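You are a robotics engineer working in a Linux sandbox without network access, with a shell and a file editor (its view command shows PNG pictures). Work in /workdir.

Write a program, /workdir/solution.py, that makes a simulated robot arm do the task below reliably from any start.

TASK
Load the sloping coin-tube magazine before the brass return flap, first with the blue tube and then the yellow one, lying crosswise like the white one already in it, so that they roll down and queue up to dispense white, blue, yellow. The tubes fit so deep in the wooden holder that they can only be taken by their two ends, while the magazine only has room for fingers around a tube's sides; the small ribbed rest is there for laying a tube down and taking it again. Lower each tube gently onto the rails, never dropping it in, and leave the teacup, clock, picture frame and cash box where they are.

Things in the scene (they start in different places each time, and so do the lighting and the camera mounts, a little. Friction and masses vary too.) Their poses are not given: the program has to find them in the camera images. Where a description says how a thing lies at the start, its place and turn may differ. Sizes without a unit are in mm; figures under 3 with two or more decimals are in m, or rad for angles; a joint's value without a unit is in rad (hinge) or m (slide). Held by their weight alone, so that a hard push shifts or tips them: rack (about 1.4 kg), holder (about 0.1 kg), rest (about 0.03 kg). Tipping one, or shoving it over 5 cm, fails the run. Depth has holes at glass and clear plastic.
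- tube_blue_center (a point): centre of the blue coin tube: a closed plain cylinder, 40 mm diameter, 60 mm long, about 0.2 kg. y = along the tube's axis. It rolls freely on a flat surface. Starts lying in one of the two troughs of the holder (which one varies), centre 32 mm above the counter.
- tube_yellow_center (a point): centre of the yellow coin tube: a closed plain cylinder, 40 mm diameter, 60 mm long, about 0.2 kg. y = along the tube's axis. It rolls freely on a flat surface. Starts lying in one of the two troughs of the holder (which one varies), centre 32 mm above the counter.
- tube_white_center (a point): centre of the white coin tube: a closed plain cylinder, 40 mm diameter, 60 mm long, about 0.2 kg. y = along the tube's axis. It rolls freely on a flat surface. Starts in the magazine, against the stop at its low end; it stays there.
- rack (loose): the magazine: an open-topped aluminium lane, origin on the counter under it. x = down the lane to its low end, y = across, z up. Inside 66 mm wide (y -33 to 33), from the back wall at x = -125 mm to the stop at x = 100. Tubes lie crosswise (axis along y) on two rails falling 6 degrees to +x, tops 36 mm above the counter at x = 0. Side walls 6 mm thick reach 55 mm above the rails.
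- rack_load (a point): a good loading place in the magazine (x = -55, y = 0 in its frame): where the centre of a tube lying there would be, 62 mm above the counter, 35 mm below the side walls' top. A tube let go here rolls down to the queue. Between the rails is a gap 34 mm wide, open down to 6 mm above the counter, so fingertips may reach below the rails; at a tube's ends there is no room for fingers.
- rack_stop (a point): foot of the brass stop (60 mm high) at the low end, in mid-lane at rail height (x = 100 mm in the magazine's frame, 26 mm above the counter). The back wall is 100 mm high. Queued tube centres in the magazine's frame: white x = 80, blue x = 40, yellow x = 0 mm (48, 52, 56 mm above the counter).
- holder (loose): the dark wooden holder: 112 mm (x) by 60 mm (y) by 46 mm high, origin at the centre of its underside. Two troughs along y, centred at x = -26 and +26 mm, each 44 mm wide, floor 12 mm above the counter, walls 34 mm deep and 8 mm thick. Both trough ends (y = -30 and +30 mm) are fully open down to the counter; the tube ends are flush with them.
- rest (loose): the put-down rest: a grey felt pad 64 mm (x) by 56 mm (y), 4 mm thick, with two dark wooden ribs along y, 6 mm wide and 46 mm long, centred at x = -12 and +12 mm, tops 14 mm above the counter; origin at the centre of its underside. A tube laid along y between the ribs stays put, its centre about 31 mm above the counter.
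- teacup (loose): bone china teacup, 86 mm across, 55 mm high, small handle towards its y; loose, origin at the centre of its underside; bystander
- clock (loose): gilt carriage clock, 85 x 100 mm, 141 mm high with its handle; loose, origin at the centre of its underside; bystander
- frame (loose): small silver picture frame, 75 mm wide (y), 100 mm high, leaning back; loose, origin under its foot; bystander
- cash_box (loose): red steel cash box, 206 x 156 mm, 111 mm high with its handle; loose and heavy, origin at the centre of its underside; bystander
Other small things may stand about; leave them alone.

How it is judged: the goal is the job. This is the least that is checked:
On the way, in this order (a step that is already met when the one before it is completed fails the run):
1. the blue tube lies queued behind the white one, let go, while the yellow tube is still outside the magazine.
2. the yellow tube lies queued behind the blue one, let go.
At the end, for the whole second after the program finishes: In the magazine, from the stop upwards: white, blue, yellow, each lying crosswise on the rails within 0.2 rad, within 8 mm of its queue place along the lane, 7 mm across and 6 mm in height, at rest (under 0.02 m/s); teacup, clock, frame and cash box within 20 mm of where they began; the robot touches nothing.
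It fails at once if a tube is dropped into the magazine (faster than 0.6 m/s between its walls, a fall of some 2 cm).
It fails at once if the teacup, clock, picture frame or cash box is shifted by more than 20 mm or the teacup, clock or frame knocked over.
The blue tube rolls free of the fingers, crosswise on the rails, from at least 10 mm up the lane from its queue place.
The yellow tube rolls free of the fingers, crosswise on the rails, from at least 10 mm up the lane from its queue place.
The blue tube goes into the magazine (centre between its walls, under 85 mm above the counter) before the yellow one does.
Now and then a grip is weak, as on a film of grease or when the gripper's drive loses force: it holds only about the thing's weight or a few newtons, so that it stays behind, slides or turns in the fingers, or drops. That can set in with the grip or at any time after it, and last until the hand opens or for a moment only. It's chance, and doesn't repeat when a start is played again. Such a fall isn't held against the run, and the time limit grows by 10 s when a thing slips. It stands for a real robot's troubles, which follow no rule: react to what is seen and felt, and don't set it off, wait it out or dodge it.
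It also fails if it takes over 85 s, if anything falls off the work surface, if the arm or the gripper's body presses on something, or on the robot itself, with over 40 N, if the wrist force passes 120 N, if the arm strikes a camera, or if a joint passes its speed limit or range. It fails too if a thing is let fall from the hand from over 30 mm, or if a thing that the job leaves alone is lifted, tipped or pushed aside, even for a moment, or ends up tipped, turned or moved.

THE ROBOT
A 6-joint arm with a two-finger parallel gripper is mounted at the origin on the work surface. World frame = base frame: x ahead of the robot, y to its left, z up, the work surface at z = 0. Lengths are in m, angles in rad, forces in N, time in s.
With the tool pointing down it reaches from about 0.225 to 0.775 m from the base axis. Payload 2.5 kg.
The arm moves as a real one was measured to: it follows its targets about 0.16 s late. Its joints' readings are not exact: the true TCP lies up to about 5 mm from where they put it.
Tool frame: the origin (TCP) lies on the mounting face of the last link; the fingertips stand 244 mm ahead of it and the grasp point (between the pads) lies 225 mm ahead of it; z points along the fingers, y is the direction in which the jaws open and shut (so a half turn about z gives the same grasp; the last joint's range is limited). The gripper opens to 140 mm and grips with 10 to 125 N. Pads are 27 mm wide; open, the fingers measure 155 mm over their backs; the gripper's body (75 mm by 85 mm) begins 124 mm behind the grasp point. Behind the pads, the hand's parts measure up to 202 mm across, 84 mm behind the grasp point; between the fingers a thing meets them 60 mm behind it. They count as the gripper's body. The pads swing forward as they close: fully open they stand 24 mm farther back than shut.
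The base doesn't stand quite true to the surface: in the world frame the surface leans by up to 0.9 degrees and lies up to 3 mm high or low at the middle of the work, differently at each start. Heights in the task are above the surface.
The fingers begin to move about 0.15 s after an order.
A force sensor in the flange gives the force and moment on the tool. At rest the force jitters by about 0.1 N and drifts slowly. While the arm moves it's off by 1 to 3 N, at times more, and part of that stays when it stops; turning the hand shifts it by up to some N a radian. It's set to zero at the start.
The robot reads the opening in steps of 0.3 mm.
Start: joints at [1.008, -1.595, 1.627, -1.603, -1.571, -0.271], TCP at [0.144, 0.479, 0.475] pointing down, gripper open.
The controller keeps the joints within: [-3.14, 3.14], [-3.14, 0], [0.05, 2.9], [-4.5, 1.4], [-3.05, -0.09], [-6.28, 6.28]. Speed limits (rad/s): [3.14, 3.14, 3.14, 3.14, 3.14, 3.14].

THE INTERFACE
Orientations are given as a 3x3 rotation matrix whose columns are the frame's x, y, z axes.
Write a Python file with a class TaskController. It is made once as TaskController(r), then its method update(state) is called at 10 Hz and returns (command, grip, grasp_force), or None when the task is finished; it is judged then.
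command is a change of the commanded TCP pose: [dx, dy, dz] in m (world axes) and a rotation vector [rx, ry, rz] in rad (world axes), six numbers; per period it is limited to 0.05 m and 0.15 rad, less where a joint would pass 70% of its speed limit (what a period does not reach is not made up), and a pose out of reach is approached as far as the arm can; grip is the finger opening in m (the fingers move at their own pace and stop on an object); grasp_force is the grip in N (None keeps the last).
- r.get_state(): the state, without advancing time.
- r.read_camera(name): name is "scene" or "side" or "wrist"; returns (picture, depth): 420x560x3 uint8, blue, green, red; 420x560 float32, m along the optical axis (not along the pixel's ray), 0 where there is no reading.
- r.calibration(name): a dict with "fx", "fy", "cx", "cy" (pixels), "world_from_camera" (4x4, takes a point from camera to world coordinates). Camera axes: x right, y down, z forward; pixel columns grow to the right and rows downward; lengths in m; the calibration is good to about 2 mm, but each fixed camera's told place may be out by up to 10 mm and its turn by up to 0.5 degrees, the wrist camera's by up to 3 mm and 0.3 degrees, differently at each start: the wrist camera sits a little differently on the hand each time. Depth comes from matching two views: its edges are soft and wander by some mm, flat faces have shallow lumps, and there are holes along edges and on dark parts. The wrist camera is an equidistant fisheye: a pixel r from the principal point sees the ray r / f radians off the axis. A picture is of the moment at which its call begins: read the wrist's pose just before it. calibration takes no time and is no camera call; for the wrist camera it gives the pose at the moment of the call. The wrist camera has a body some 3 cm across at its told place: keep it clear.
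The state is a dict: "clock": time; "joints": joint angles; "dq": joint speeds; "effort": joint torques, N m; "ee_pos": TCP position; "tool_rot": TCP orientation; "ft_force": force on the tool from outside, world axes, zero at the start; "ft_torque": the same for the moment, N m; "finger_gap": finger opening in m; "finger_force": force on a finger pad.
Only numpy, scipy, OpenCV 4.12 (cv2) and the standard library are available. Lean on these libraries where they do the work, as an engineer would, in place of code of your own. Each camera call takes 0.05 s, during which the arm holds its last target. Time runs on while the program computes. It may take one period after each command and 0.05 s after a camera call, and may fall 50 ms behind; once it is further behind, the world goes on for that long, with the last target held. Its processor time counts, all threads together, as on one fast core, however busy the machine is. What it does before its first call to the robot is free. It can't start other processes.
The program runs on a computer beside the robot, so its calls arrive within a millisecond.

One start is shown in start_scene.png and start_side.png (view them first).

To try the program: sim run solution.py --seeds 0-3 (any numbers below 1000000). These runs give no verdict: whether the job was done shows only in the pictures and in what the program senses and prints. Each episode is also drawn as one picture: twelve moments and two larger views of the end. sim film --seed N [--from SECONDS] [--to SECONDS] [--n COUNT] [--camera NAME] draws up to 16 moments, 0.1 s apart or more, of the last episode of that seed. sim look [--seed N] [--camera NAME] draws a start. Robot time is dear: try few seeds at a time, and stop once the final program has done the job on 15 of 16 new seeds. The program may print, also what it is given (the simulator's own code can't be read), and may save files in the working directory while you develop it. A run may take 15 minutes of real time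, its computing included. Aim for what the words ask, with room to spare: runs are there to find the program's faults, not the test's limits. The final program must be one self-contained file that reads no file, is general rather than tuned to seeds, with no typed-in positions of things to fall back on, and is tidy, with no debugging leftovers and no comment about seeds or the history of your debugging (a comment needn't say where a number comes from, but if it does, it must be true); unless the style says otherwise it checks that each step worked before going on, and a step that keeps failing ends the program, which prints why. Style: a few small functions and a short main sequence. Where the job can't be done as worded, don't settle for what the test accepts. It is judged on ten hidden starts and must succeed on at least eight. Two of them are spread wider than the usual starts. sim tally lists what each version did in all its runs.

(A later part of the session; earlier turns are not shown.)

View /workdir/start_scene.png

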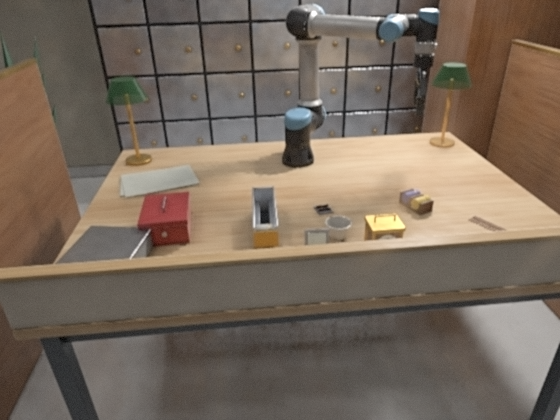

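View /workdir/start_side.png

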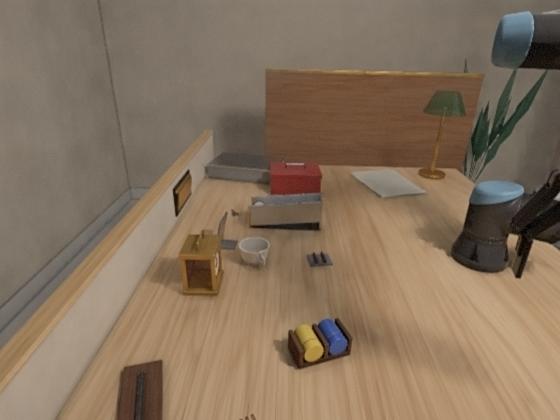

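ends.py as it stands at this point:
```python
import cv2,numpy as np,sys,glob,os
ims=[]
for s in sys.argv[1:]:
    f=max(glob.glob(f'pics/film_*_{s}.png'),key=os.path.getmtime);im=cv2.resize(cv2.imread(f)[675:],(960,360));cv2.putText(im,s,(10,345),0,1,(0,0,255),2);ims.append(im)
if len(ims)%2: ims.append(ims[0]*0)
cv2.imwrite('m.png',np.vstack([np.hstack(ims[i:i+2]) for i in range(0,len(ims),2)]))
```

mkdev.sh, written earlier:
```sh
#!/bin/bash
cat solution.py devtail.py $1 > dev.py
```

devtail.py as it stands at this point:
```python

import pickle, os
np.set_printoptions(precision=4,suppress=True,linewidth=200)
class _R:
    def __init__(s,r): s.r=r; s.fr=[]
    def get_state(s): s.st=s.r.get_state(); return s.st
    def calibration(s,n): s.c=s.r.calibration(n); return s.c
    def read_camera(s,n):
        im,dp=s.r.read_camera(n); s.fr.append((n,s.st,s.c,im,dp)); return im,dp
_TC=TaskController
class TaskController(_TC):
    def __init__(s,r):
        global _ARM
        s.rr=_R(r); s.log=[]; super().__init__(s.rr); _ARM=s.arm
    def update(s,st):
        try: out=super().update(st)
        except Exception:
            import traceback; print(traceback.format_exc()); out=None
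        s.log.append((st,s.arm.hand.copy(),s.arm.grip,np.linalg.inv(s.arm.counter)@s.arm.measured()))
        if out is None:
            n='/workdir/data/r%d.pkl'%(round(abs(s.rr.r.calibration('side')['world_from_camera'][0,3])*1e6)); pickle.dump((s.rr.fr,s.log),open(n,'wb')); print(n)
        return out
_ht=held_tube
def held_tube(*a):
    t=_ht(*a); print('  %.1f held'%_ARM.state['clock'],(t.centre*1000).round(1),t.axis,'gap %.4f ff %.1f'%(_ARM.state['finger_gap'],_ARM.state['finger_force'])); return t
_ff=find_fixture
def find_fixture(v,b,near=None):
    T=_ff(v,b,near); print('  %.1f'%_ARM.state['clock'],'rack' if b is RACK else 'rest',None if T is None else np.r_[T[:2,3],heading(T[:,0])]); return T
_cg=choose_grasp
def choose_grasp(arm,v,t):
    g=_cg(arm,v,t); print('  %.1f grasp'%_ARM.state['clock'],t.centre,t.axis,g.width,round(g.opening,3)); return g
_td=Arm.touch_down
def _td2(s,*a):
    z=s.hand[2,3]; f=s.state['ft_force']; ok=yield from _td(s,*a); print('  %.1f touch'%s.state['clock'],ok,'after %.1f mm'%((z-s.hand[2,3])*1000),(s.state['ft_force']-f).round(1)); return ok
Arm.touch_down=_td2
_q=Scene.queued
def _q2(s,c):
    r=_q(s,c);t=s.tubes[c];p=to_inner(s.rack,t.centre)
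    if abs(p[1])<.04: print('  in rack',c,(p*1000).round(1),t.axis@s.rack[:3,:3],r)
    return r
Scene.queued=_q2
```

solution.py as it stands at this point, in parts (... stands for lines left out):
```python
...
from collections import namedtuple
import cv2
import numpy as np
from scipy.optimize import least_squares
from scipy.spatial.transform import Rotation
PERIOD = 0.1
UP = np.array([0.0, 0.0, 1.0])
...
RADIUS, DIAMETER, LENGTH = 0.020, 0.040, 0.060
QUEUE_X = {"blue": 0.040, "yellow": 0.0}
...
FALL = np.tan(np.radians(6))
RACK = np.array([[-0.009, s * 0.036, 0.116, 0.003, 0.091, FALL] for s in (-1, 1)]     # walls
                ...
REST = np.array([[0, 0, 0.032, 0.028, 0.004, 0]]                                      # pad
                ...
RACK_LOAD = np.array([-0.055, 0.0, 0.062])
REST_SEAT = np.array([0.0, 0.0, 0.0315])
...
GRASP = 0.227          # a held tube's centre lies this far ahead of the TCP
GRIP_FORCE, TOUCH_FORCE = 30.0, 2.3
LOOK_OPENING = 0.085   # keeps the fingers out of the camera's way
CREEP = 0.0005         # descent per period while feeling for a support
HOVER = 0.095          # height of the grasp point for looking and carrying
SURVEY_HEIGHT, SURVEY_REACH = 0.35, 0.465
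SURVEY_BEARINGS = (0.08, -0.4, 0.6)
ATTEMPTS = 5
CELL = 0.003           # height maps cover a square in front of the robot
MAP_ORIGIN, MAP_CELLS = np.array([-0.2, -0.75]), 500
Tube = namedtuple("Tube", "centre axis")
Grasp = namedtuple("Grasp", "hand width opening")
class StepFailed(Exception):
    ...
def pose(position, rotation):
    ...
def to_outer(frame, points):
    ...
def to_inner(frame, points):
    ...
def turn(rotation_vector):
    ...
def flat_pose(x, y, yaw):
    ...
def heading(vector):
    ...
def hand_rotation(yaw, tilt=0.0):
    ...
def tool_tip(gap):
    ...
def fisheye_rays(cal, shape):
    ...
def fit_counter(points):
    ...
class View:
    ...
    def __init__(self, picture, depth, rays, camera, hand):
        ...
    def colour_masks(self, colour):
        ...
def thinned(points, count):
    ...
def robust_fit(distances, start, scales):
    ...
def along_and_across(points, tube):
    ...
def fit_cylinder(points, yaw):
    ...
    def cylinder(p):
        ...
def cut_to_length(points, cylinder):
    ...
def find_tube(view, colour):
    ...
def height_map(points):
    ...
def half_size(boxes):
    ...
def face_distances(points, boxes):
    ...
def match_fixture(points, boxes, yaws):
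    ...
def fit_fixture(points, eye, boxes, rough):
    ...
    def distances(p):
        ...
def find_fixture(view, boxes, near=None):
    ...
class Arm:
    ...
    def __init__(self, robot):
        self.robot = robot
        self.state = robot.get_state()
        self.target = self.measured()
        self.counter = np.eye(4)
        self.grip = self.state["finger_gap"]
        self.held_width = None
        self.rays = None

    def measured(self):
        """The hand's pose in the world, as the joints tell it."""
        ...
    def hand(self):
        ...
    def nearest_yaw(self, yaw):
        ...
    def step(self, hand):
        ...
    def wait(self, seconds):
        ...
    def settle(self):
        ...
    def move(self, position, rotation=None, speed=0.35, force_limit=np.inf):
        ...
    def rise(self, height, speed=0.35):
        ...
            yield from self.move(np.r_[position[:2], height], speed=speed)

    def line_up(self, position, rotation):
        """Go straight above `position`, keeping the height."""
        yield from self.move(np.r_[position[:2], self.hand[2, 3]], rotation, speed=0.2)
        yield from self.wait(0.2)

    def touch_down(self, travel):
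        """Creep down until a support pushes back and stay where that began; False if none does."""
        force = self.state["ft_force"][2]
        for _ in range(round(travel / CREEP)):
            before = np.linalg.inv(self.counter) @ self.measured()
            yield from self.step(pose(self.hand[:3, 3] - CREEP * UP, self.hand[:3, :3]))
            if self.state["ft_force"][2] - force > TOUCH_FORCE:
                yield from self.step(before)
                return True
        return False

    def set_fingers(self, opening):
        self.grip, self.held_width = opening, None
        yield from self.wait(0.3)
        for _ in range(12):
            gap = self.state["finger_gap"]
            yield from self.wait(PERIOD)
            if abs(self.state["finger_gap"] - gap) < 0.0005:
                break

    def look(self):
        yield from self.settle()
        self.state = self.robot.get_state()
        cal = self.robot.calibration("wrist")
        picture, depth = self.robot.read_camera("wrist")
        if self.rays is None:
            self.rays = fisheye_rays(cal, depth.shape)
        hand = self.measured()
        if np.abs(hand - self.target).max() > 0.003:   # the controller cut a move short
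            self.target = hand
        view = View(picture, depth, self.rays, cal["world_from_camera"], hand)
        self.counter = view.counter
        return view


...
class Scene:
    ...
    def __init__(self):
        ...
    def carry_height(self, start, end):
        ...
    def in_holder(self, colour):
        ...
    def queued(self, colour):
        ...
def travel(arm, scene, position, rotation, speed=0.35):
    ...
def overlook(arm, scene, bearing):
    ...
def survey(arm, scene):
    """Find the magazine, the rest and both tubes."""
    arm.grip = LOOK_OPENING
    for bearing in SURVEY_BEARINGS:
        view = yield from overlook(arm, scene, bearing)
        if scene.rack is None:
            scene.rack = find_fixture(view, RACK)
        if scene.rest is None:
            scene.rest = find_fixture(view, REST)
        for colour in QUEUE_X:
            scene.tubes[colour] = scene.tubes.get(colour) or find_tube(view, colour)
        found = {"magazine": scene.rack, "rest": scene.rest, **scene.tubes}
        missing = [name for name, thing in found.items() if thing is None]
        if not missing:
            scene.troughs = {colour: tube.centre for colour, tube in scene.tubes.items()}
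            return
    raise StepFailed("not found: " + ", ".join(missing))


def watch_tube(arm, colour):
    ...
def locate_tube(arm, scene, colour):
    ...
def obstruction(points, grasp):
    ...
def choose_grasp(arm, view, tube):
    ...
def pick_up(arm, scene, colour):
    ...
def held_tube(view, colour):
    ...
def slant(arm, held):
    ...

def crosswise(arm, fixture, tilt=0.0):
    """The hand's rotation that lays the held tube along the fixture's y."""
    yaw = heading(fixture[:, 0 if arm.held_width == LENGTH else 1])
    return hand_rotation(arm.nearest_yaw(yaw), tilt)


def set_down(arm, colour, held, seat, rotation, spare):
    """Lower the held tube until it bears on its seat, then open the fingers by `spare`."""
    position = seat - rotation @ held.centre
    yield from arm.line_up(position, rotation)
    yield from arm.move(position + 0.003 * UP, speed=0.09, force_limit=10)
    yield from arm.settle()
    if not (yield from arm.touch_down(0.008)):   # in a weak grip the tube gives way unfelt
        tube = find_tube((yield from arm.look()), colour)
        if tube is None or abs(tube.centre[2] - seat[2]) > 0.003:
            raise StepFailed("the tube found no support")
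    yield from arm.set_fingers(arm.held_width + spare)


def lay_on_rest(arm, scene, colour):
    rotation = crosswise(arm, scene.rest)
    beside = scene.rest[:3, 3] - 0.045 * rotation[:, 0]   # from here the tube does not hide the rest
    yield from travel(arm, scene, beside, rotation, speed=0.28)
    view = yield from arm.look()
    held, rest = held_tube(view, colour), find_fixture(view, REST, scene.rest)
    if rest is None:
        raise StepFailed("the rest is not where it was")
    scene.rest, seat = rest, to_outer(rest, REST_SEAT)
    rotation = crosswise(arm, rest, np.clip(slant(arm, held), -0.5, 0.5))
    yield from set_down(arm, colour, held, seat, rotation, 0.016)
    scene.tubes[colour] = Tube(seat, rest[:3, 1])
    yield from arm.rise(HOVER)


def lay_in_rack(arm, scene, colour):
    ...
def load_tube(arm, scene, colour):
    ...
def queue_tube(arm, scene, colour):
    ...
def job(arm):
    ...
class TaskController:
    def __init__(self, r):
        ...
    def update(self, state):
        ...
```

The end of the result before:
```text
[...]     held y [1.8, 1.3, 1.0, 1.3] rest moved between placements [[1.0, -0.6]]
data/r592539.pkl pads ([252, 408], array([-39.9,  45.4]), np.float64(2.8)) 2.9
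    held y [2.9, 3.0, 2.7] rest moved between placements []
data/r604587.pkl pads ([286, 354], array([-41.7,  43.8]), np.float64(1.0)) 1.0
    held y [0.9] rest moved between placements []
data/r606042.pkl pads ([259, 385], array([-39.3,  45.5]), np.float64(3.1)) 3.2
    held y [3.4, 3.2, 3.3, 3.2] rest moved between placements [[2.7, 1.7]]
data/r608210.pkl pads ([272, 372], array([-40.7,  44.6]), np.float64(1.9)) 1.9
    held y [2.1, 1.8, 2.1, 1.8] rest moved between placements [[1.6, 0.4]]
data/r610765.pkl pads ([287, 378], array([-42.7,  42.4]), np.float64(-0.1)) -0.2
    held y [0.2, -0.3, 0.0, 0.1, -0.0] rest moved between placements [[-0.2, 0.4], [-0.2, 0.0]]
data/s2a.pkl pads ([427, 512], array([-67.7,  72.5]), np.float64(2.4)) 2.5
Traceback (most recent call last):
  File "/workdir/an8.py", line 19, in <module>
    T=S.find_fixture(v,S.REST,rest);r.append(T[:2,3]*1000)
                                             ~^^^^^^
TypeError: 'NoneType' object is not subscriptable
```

```bash
cd /workdir; python3 - <<'E'
s=open('solution.py').read()
def rep(a,b):
    global s
    assert s.count(a)==1,a
    s=s.replace(a,b)
rep('''        self.rays = None

''','''        self.rays = None
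        self.camera_error = 0.0   # along the jaws

''')
rep('''        view = View(picture, depth, self.rays, cal["world_from_camera"], hand)
        self.counter = view.counter
        return view
''','''        camera = pose(-self.camera_error * hand[:3, 1], np.eye(3)) @ cal["world_from_camera"]
        view = View(picture, depth, self.rays, camera, hand)
        self.counter = view.counter
        return view

    def centre_camera(self, view):
        """Correct the camera's place by the open pads, which lie evenly about the hand's axis."""
        x, y, z = to_inner(view.hand, view.points[view.seen]).T
        at_pads = (np.abs(x) < 0.008) & (z > -0.045) & (z < -0.01)
        pads = [y[at_pads & (np.abs(y - s * self.state["finger_gap"] / 2) < 0.008)] for s in (-1, 1)]
        if min(len(pad) for pad in pads) > 50:
            self.camera_error += np.mean([np.median(pad) for pad in pads])
''')
rep('''        view = yield from overlook(arm, scene, bearing)
        if scene.rack''','''        view = yield from overlook(arm, scene, bearing)
        arm.centre_camera(view)
        if scene.rack''')
open('solution.py','w').write(s)
E
sim run solution.py --seeds 200-203; sim tally | tail -1
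```

```text
seed 200: ran (56.21 s, 1.66 s of it while the program computed)
  peaks (forces smoothed over 0.04 s; joint_speed as a share of its limit): {'wrist_N': 6.82, 'joint_speed': 0.44}
  printed:
    26.5 s, the blue tube is queued
    43.3 s, yellow tube: the tube slipped out of the fingers
    54.9 s, the yellow tube is queued
seed 201: ran (51.33 s, 1.78 s of it while the program computed)
  peaks (forces smoothed over 0.04 s; joint_speed as a share of its limit): {'wrist_N': 54.11, 'joint_speed': 0.47}
  printed:
    26.5 s, the blue tube is queued
    50.0 s, the yellow tube is queued
seed 202: ran (52.95 s, 1.6 s of it while the program computed)
  peaks (forces smoothed over 0.04 s; joint_speed as a share of its limit): {'wrist_N': 7.89, 'joint_speed': 0.55}
  printed:
    26.9 s, the blue tube is queued
    51.6 s, the yellow tube is queued
seed 203: ran (54.4 s, 2.35 s of it while the program computed)
  peaks (forces smoothed over 0.04 s; joint_speed as a share of its limit): {'wrist_N': 10.75, 'joint_speed': 0.43}
  printed:
    28.1 s, the blue tube is queued
    53.0 s, the yellow tube is queued
seed 200 drawn, picture: /workdir/pics/film_44_200.png
seed 201 drawn, picture: /workdir/pics/film_44_201.png
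seed 202 drawn, picture: /workdir/pics/film_44_202.png
seed 203 drawn, picture: /workdir/pics/film_44_203.png
4 run
version 10, solution.py as it stands: 4 runs, on seeds 200-203; peak wrist force 54 N, highest fall 0 mm, largest shift of a thing to be left alone 1 mm
```

```bash
cd /workdir; sim film --seed 201 --from 33.5 --to 38 --n 16 --camera wrist; sim film --seed 201 --from 44 --to 48.5 --n 16 --camera wrist;sim film --seed 201 --from 10 --to 14.5 --n 16 --camera wrist; sim film --seed 201 --from 20.5 --to 25 --n 16 --camera wrist; python3 -c "
import cv2,numpy as np,glob,os
f=sorted(glob.glob('pics/part_*'),key=os.path.getmtime)[-4:];o=[]
for x in f:
    im=cv2.imread(x);t=[im[r*225:(r+1)*225,c*300:(c+1)*300] for r in range(4) for c in range(4)]
    t=[cv2.resize(np.vstack([a[:14,:80],a[85:165,115:195]]),None,fx=3,fy=3,interpolation=cv2.INTER_CUBIC) for a in t]
    o+= [np.hstack(t[:8]),np.hstack(t[8:])]
cv2.imwrite('m.png',np.vstack(o))"
```

View /workdir/m.png

```text
picture: /workdir/pics/part_5_201.png
picture: /workdir/pics/part_6_201.png
picture: /workdir/pics/part_7_201.png
picture: /workdir/pics/part_8_201.png
```

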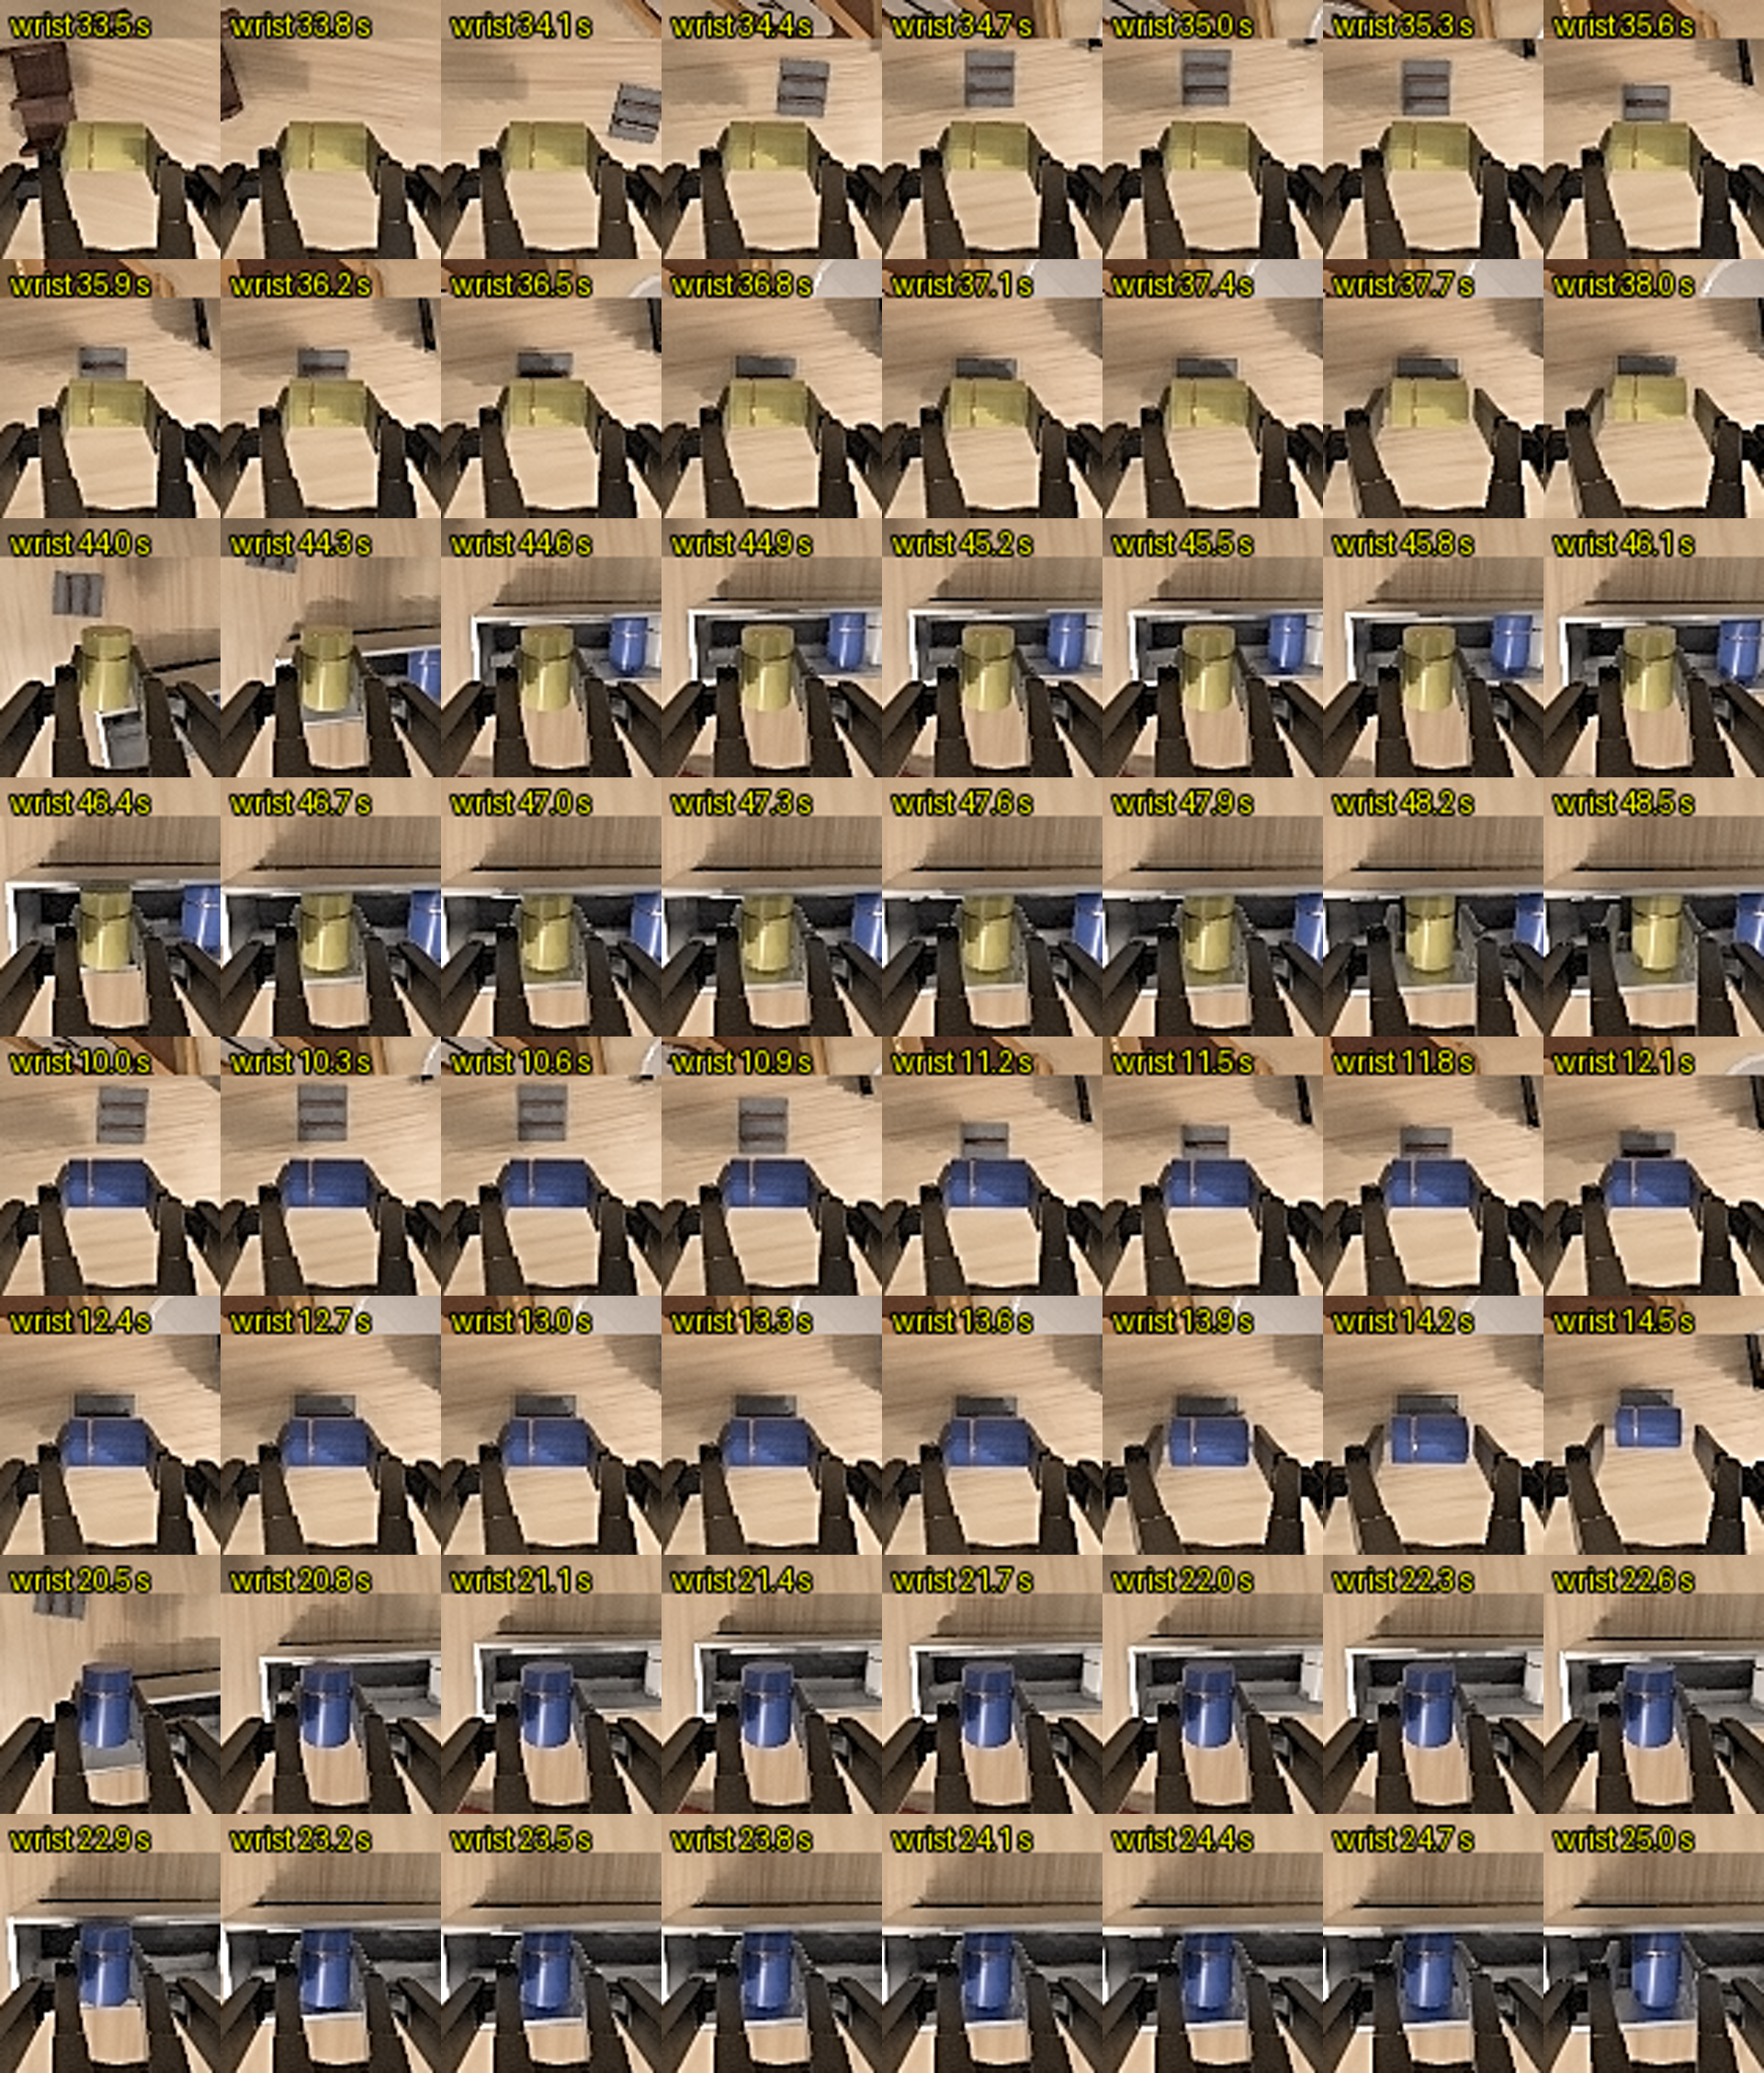

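```bash
cd /workdir; python3 - <<'E'
s=open('solution.py').read()
def rep(a,b):
    global s
    assert s.count(a)==1,a
    s=s.replace(a,b)
def between(a,b,new):
    global s
    i=s.index(a);j=s.index(b,i);s=s[:i]+new+s[j:]
between("    def touch_down(","    def set_fingers(",'''    def touch_down(self, height):
        """Feel for a support expected at this height of the hand; False if none pushes back."""
        unloaded = self.state["ft_force"][2]
        yield from self.move(np.r_[self.hand[:2, 3], height + 0.003], speed=0.05)
        yield from self.settle()
        while self.hand[2, 3] > height - 0.005:
            before = np.linalg.inv(self.counter) @ self.measured()
            yield from self.step(pose(self.hand[:3, 3] - CREEP * UP, self.hand[:3, :3]))
            if self.state["ft_force"][2] - unloaded > TOUCH_FORCE:
                yield from self.step(before)
                return True
        return False

''')
between("def set_down(","def lay_on_rest(",'''def bearing_height(arm, colour, seat):
    """The hand's height at which the tube, as it sits in the fingers now, bears on its seat."""
    view = yield from arm.look()
    return seat[2] - view.hand[2, :3] @ held_tube(view, colour).centre


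def set_down(arm, colour, held, seat, rotation, spare):
    """Lower the held tube until it bears on its seat, then open the fingers by `spare`."""
    position = seat - rotation @ held.centre
    yield from arm.line_up(position, rotation)
    yield from arm.move(position + 0.015 * UP, speed=0.09, force_limit=10)
    height = yield from bearing_height(arm, colour, seat)   # it may have slid on the way down
    if not (yield from arm.touch_down(height)):             # in a weak grip it gives way unfelt
        height = yield from bearing_height(arm, colour, seat)
        if abs(arm.hand[2, 3] - height) > 0.003:
            raise StepFailed("the tube found no support")
    yield from arm.set_fingers(arm.held_width + spare)


''')
open('solution.py','w').write(s)
d=open('devtail.py').read()
d=d.replace("z=s.hand[2,3]; f=","z=a[0]; f=")
open('devtail.py','w').write(d)
E
./mkdev.sh; sim run dev.py --seeds 201,9
```

```text
seed 201: ran (53.88 s, 1.52 s of it while the program computed)
  peaks (forces smoothed over 0.04 s; joint_speed as a share of its limit): {'wrist_N': 4.28, 'joint_speed': 0.47}
  printed:
      2.3 rack [ 0.5997 -0.1792  0.0346]
      2.3 rest [ 0.4592 -0.0295 -0.1995]
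      5.5 grasp [0.4994 0.2905 0.0314] [-0.3734  0.9277 -0.0001] 0.06 0.084
      10.2 held [-0.2  0.5  1.8] [ 0.0067  0.9999 -0.0112] gap 0.0590 ff 30.4
      10.2 rest [ 0.4608 -0.0272 -0.188 ]
      12.3 held [-0.2  0.3  1.8] [ 0.0075  0.9999 -0.0106] gap 0.0590 ff 30.4
      13.9 touch True after -0.1 mm [-0.4 -1.4  5.3]
      17.3 grasp [ 0.4624 -0.0275  0.0313] [0.1859 0.9826 0.0003] 0.04 0.064
      21.5 held [-0.8  0.   0.4] [ 1.      0.0055 -0.0003] gap 0.0385 ff 30.2
      21.5 rack [ 0.6067 -0.1755  0.0393]
      23.6 held [ 7.9 -0.   0.4] [ 1.      0.0056 -0.0029] gap 0.0385 ff 30.2
      25.3 touch True after 0.4 mm [-1.4  0.3  6.1]
      in rack blue [40.2  0.3 51.3] [0.0078 1.     0.002 ] True
    27.3 s, the blue tube is queued
      30.2 grasp [0.5465 0.3107 0.0316] [-0.3835  0.9235  0.0093] 0.06 0.084
      35.6 held [0.5 0.2 4.4] [ 0.0005  1.     -0.0056] gap 0.0587 ff 38.1
      35.6 rest [ 0.4606 -0.027  -0.1861]
      37.6 held [ 0.6 -0.   4.4] [-0.0005  1.     -0.0045] gap 0.0587 ff 38.1
      39.3 touch True after -0.1 mm [-0.6  1.3  5.9]
      42.7 grasp [ 0.4622 -0.0274  0.0313] [0.1871 0.9823 0.0036] 0.04 0.064
      46.9 held [-1.  -0.   0.5] [ 1.      0.0007 -0.0019] gap 0.0385 ff 30.4
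      46.9 rack [ 0.6069 -0.1753  0.0395]
      48.9 held [ 7.6 -0.   0.5] [ 1.      0.0032 -0.0011] gap 0.0385 ff 30.4
      50.5 touch True after 0.4 mm [-0.7  0.1  5.4]
      in rack yellow [ 1.   0.3 55.5] [-0.0158  0.9999 -0.0027] True
    52.5 s, the yellow tube is queued
    /workdir/data/r598760.pkl
seed 9: ran (57.33 s, 2.18 s of it while the program computed)
  peaks (forces smoothed over 0.04 s; joint_speed as a share of its limit): {'wrist_N': 4.24, 'joint_speed': 0.52}
  printed:
      2.3 rack [ 0.5941 -0.2493  0.1557]
      2.3 rest [0.5306 0.0004 0.3492]
      6.1 grasp [0.387  0.3508 0.0316] [-0.0146  0.9999  0.0078] 0.06 0.084
      11.1 held [-0.4  0.5  0.2] [ 0.0174  0.9998 -0.0022] gap 0.0590 ff 30.4
      11.1 rest [0.532  0.0051 0.3818]
      13.3 held [-0.4  0.3  0.3] [ 0.0146  0.9999 -0.0024] gap 0.0590 ff 30.4
      14.9 touch True after -0.1 mm [-0.2  1.1  6.8]
      18.4 grasp [0.5324 0.0061 0.0313] [-0.3848  0.923  -0.0009] 0.04 0.064
      23.0 held [-0.8  0.1  0.5] [1.     0.004  0.0016] gap 0.0383 ff 30.4
      23.0 rack [ 0.5993 -0.2439  0.1578]
      25.3 held [7.6 0.1 0.5] [ 1.      0.0088 -0.0042] gap 0.0383 ff 30.4
      27.0 touch True after 0.5 mm [-1.2  0.5  6.6]
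      in rack blue [40.9  2.2 51.2] [0.0031 1.     0.0019] True
    29.0 s, the blue tube is queued
      32.6 grasp [0.3347 0.3487 0.0315] [-0.0212  0.9998  0.0052] 0.06 0.084
      38.4 held [ 0.  -0.   0.2] [0.0051 1.     0.0029] gap 0.0590 ff 30.4
      38.4 rest [0.5316 0.0052 0.3878]
      40.5 held [0.1 0.1 0.3] [0.0117 0.9999 0.0059] gap 0.0590 ff 30.4
      42.2 touch True after -0.1 mm [0.4 0.9 5.3]
      45.8 grasp [0.5321 0.006  0.0311] [-0.3826  0.9239  0.0071] 0.04 0.064
      50.4 held [-1.2  0.   0.4] [ 1.     -0.0043 -0.0061] gap 0.0383 ff 30.2
      50.4 rack [ 0.6002 -0.2438  0.1573]
      52.3 held [7.7 0.1 0.3] [ 1.      0.0073 -0.0063] gap 0.0383 ff 30.2
      53.9 touch True after 0.5 mm [-0.3  0.6  4.6]
      in rack yellow [ 1.   1.3 55.6] [-0.0184  0.9998  0.007 ] True
    55.9 s, the yellow tube is queued
    /workdir/data/r606042.pkl
seed 9 drawn, picture: /workdir/pics/film_46_9.png
seed 201 drawn, picture: /workdir/pics/film_46_201.png
2 run
```

```bash
cd /workdir; python3 - <<'E'
import pickle,glob,numpy as np
for fn in sorted(glob.glob('data/r*.pkl'))+['data/s2a.pkl']:
    fr,log=pickle.load(open(fn,'rb'));t0=None
    for i,(st,h,g,m) in enumerate(log[1:-3],1):
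        p=log[i-1][0]
        if g>0: t0=None;continue
        if t0 is None:
            if st['finger_force']>20: t0=st['clock'];done=False
            continue
        if not done and abs(st['finger_force']-p['finger_force'])>3:
            done=True;print(fn[5:],'t=%.1f'%st['clock'],'%.1f s after grip'%(st['clock']-t0),'speed %.2f'%(np.linalg.norm(st['ee_pos']-p['ee_pos'])*10),[(round(l[0]['finger_gap']*1000,1),round(l[0]['finger_force'])) for l in log[i-2:i+3]])
E
```

```text
r592539.pkl t=8.8 1.4 s after grip speed 0.21 [(59.0, 31), (59.0, 31), (66.3, 0), (67.1, 0), (57.1, 0)]
r592539.pkl t=28.7 0.3 s after grip speed 0.03 [(59.0, 31), (59.0, 30), (59.5, 13), (58.7, 40), (58.7, 40)]
r598760.pkl t=33.7 1.0 s after grip speed 0.06 [(59.2, 31), (59.2, 31), (59.5, 17), (58.7, 38), (58.7, 38)]
r604587.pkl t=18.6 0.3 s after grip speed 0.04 [(38.3, 31), (38.3, 31), (39.3, 11), (39.3, 9), (30.4, 5)]
r604587.pkl t=24.7 2.2 s after grip speed 0.22 [(38.3, 31), (38.3, 31), (45.6, 0), (46.4, 0), (36.4, 0)]
r604587.pkl t=31.9 1.7 s after grip speed 0.17 [(38.3, 30), (38.3, 30), (45.6, 0), (46.4, 0), (36.4, 0)]
r608210.pkl t=9.5 1.7 s after grip speed 0.26 [(59.2, 30), (59.2, 30), (58.7, 36), (58.7, 36), (58.7, 36)]
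r610765.pkl t=21.5 2.2 s after grip speed 0.23 [(38.5, 30), (38.5, 30), (45.9, 0), (46.6, 0), (36.7, 0)]
r610765.pkl t=28.7 1.7 s after grip speed 0.21 [(38.3, 30), (38.3, 30), (45.6, 0), (46.4, 0), (36.4, 0)]
s2a.pkl t=17.9 0.3 s after grip speed 0.04 [(38.5, 31), (38.5, 31), (39.0, 16), (39.0, 13), (30.7, 6)]
```

```bash
cd /workdir; sim run solution.py --seeds 300-307 | grep -v drawn; sim tally | tail -1; python3 ends.py $(seq 300 307)
```

View /workdir/m.png

```text
seed 300: ran (57.5 s, 1.65 s of it while the program computed)
  peaks (forces smoothed over 0.04 s; joint_speed as a share of its limit): {'wrist_N': 7.19, 'joint_speed': 0.44}
  printed:
    29.0 s, the blue tube is queued
    56.1 s, the yellow tube is queued
seed 301: ran (55.82 s, 1.07 s of it while the program computed)
  peaks (forces smoothed over 0.04 s; joint_speed as a share of its limit): {'wrist_N': 10.89, 'joint_speed': 0.56}
  printed:
    27.9 s, the blue tube is queued
    54.5 s, the yellow tube is queued
seed 302: ran (57.01 s, 1.76 s of it while the program computed)
  peaks (forces smoothed over 0.04 s; joint_speed as a share of its limit): {'wrist_N': 8.16, 'joint_speed': 0.43}
  printed:
    28.9 s, the blue tube is queued
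    55.7 s, the yellow tube is queued
seed 303: ran (59.42 s, 1.87 s of it while the program computed)
  peaks (forces smoothed over 0.04 s; joint_speed as a share of its limit): {'wrist_N': 6.66, 'joint_speed': 0.43}
  printed:
    8.4 s, blue tube: the tube slipped out of the fingers
    32.6 s, the blue tube is queued
    58.1 s, the yellow tube is queued
seed 304: ran (52.78 s, 1.23 s of it while the program computed)
  peaks (forces smoothed over 0.04 s; joint_speed as a share of its limit): {'wrist_N': 9.02, 'joint_speed': 0.43}
  printed:
    26.9 s, the blue tube is queued
    51.4 s, the yellow tube is queued
seed 305: ran (53.63 s, 1.18 s of it while the program computed)
  peaks (forces smoothed over 0.04 s; joint_speed as a share of its limit): {'wrist_N': 7.16, 'joint_speed': 0.52}
  printed:
    27.0 s, the blue tube is queued
    52.3 s, the yellow tube is queued
seed 306: ran (56.04 s, 1.89 s of it while the program computed)
  peaks (forces smoothed over 0.04 s; joint_speed as a share of its limit): {'wrist_N': 11.53, 'joint_speed': 0.46}
  printed:
    28.7 s, the blue tube is queued
    54.7 s, the yellow tube is queued
seed 307: ran (53.59 s, 1.84 s of it while the program computed)
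  peaks (forces smoothed over 0.04 s; joint_speed as a share of its limit): {'wrist_N': 6.45, 'joint_speed': 0.65}
  printed:
    27.4 s, the blue tube is queued
    52.2 s, the yellow tube is queued
8 run
version 12, solution.py as it stands: 8 runs, on seeds 300-307; peak wrist force 12 N, highest fall 0 mm, largest shift of a thing to be left alone 1 mm
```

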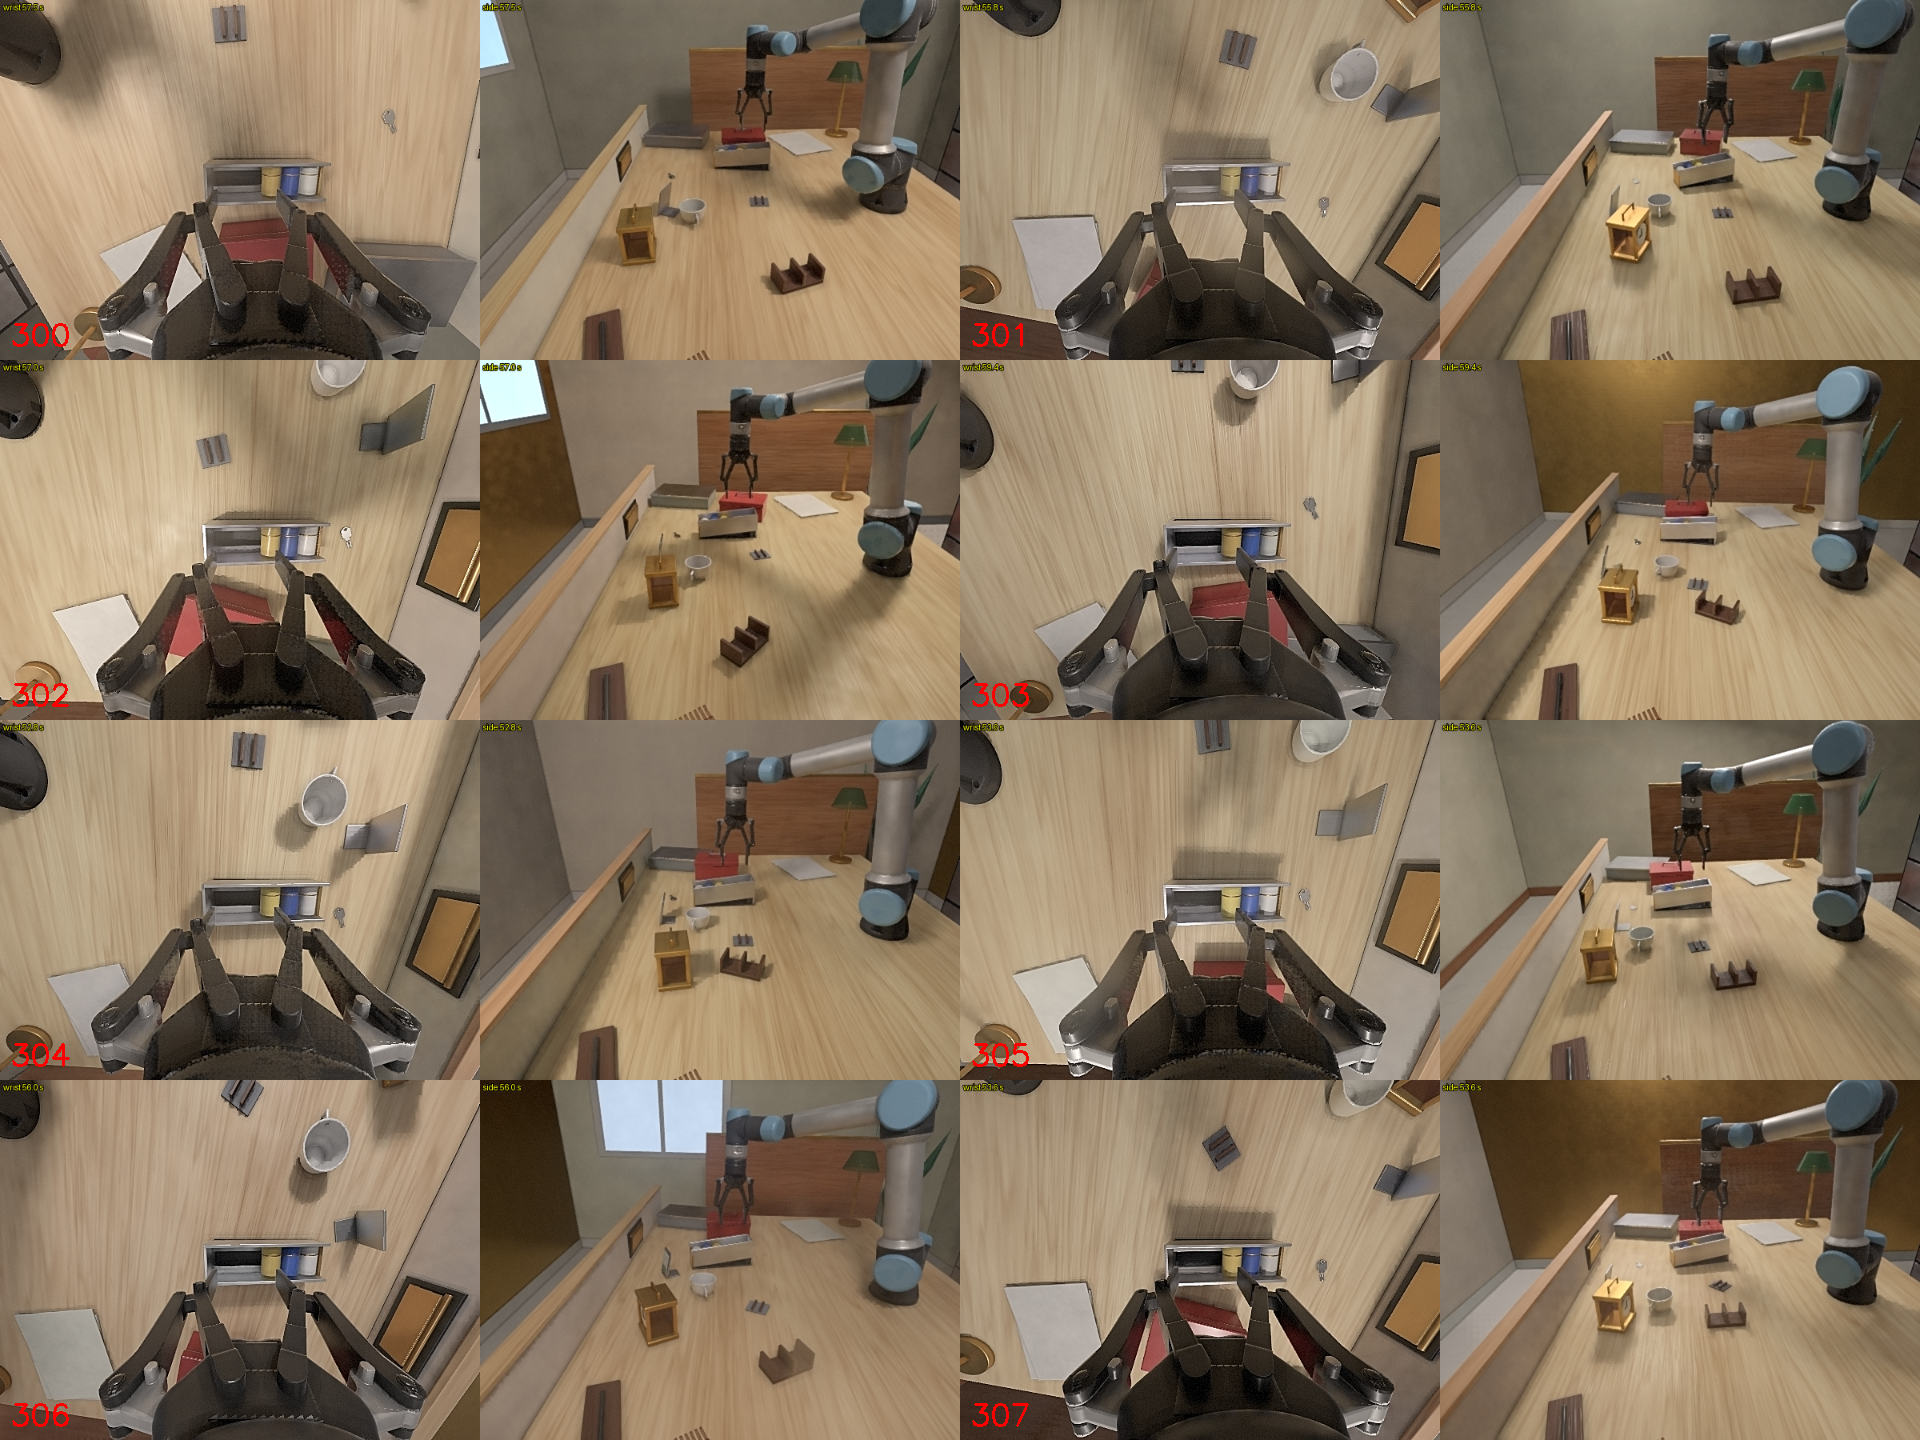

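```bash
cd /workdir; sim run solution.py --seeds 308-315 | grep -v drawn; sim tally | tail -1; python3 ends.py $(seq 308 315)
```

View /workdir/m.png

```text
seed 308: ran (53.05 s, 1.9 s of it while the program computed)
  peaks (forces smoothed over 0.04 s; joint_speed as a share of its limit): {'wrist_N': 6.78, 'joint_speed': 0.59}
  printed:
    27.2 s, the blue tube is queued
    51.7 s, the yellow tube is queued
seed 309: ran (54.69 s, 1.74 s of it while the program computed)
  peaks (forces smoothed over 0.04 s; joint_speed as a share of its limit): {'wrist_N': 6.23, 'joint_speed': 0.46}
  printed:
    27.9 s, the blue tube is queued
    53.3 s, the yellow tube is queued
seed 310: ran (54.25 s, 1.9 s of it while the program computed)
  peaks (forces smoothed over 0.04 s; joint_speed as a share of its limit): {'wrist_N': 11.16, 'joint_speed': 0.6}
  printed:
    28.0 s, the blue tube is queued
    52.9 s, the yellow tube is queued
seed 311: ran (51.83 s, 1.77 s of it while the program computed)
  peaks (forces smoothed over 0.04 s; joint_speed as a share of its limit): {'wrist_N': 7.82, 'joint_speed': 0.57}
  printed:
    26.5 s, the blue tube is queued
    50.5 s, the yellow tube is queued
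seed 312: ran (55.39 s, 1.54 s of it while the program computed)
  peaks (forces smoothed over 0.04 s; joint_speed as a share of its limit): {'wrist_N': 11.88, 'joint_speed': 0.43}
  printed:
    28.1 s, the blue tube is queued
    54.0 s, the yellow tube is queued
seed 313: ran (55.53 s, 1.48 s of it while the program computed)
  peaks (forces smoothed over 0.04 s; joint_speed as a share of its limit): {'wrist_N': 6.21, 'joint_speed': 0.59}
  printed:
    27.9 s, the blue tube is queued
    54.2 s, the yellow tube is queued
seed 314: ran (55.04 s, 2.09 s of it while the program computed)
  peaks (forces smoothed over 0.04 s; joint_speed as a share of its limit): {'wrist_N': 4.85, 'joint_speed': 0.46}
  printed:
    28.1 s, the blue tube is queued
    53.7 s, the yellow tube is queued
seed 315: ran (51.18 s, 1.63 s of it while the program computed)
  peaks (forces smoothed over 0.04 s; joint_speed as a share of its limit): {'wrist_N': 4.35, 'joint_speed': 0.55}
  printed:
    26.2 s, the blue tube is queued
    49.8 s, the yellow tube is queued
8 run
version 12, solution.py as it stands: 16 runs, on seeds 300-315; peak wrist force 12 N, highest fall 0 mm, largest shift of a thing to be left alone 1 mm
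```

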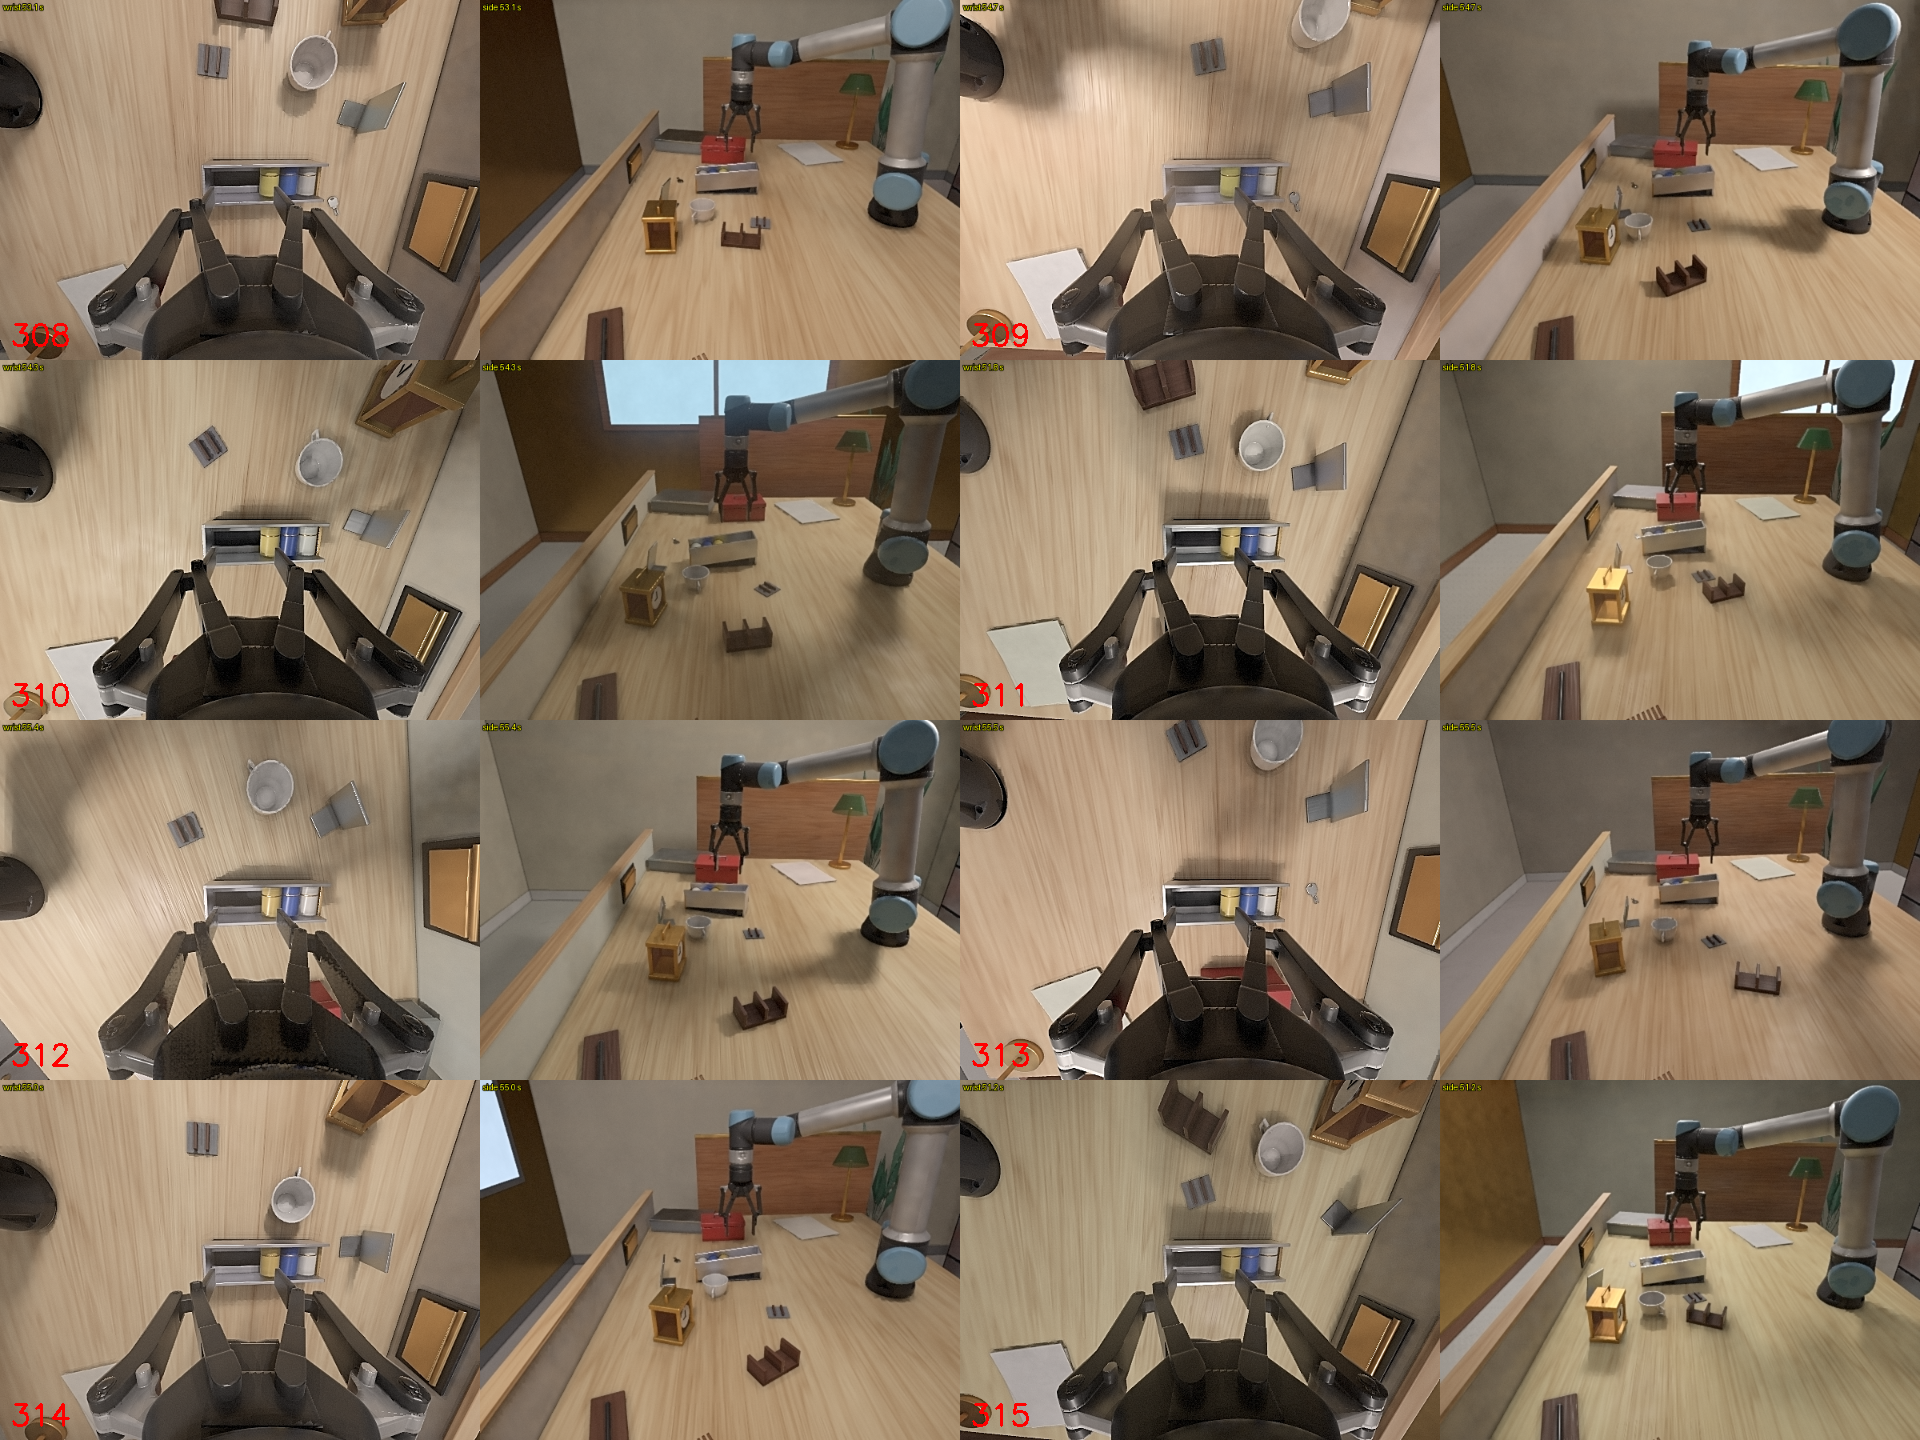

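```bash
cd /workdir; mkdir -p /tmp/devfiles; mv an?.py dev.py devtail.py ends.py lg.py mkdev.sh off.py probe?.py show.py t_*.py viz.py m.png t.png data /tmp/devfiles/; rm -rf __pycache__; ls; grep -n -i -E "seed|open\(|pickle|debug" solution.py; wc -l solution.py; sim tally | tail -1
```

```text
pics
solution.py
start_scene.png
start_side.png
692 solution.py
version 12, solution.py as it stands: 16 runs, on seeds 300-315; peak wrist force 12 N, highest fall 0 mm, largest shift of a thing to be left alone 1 mm
```

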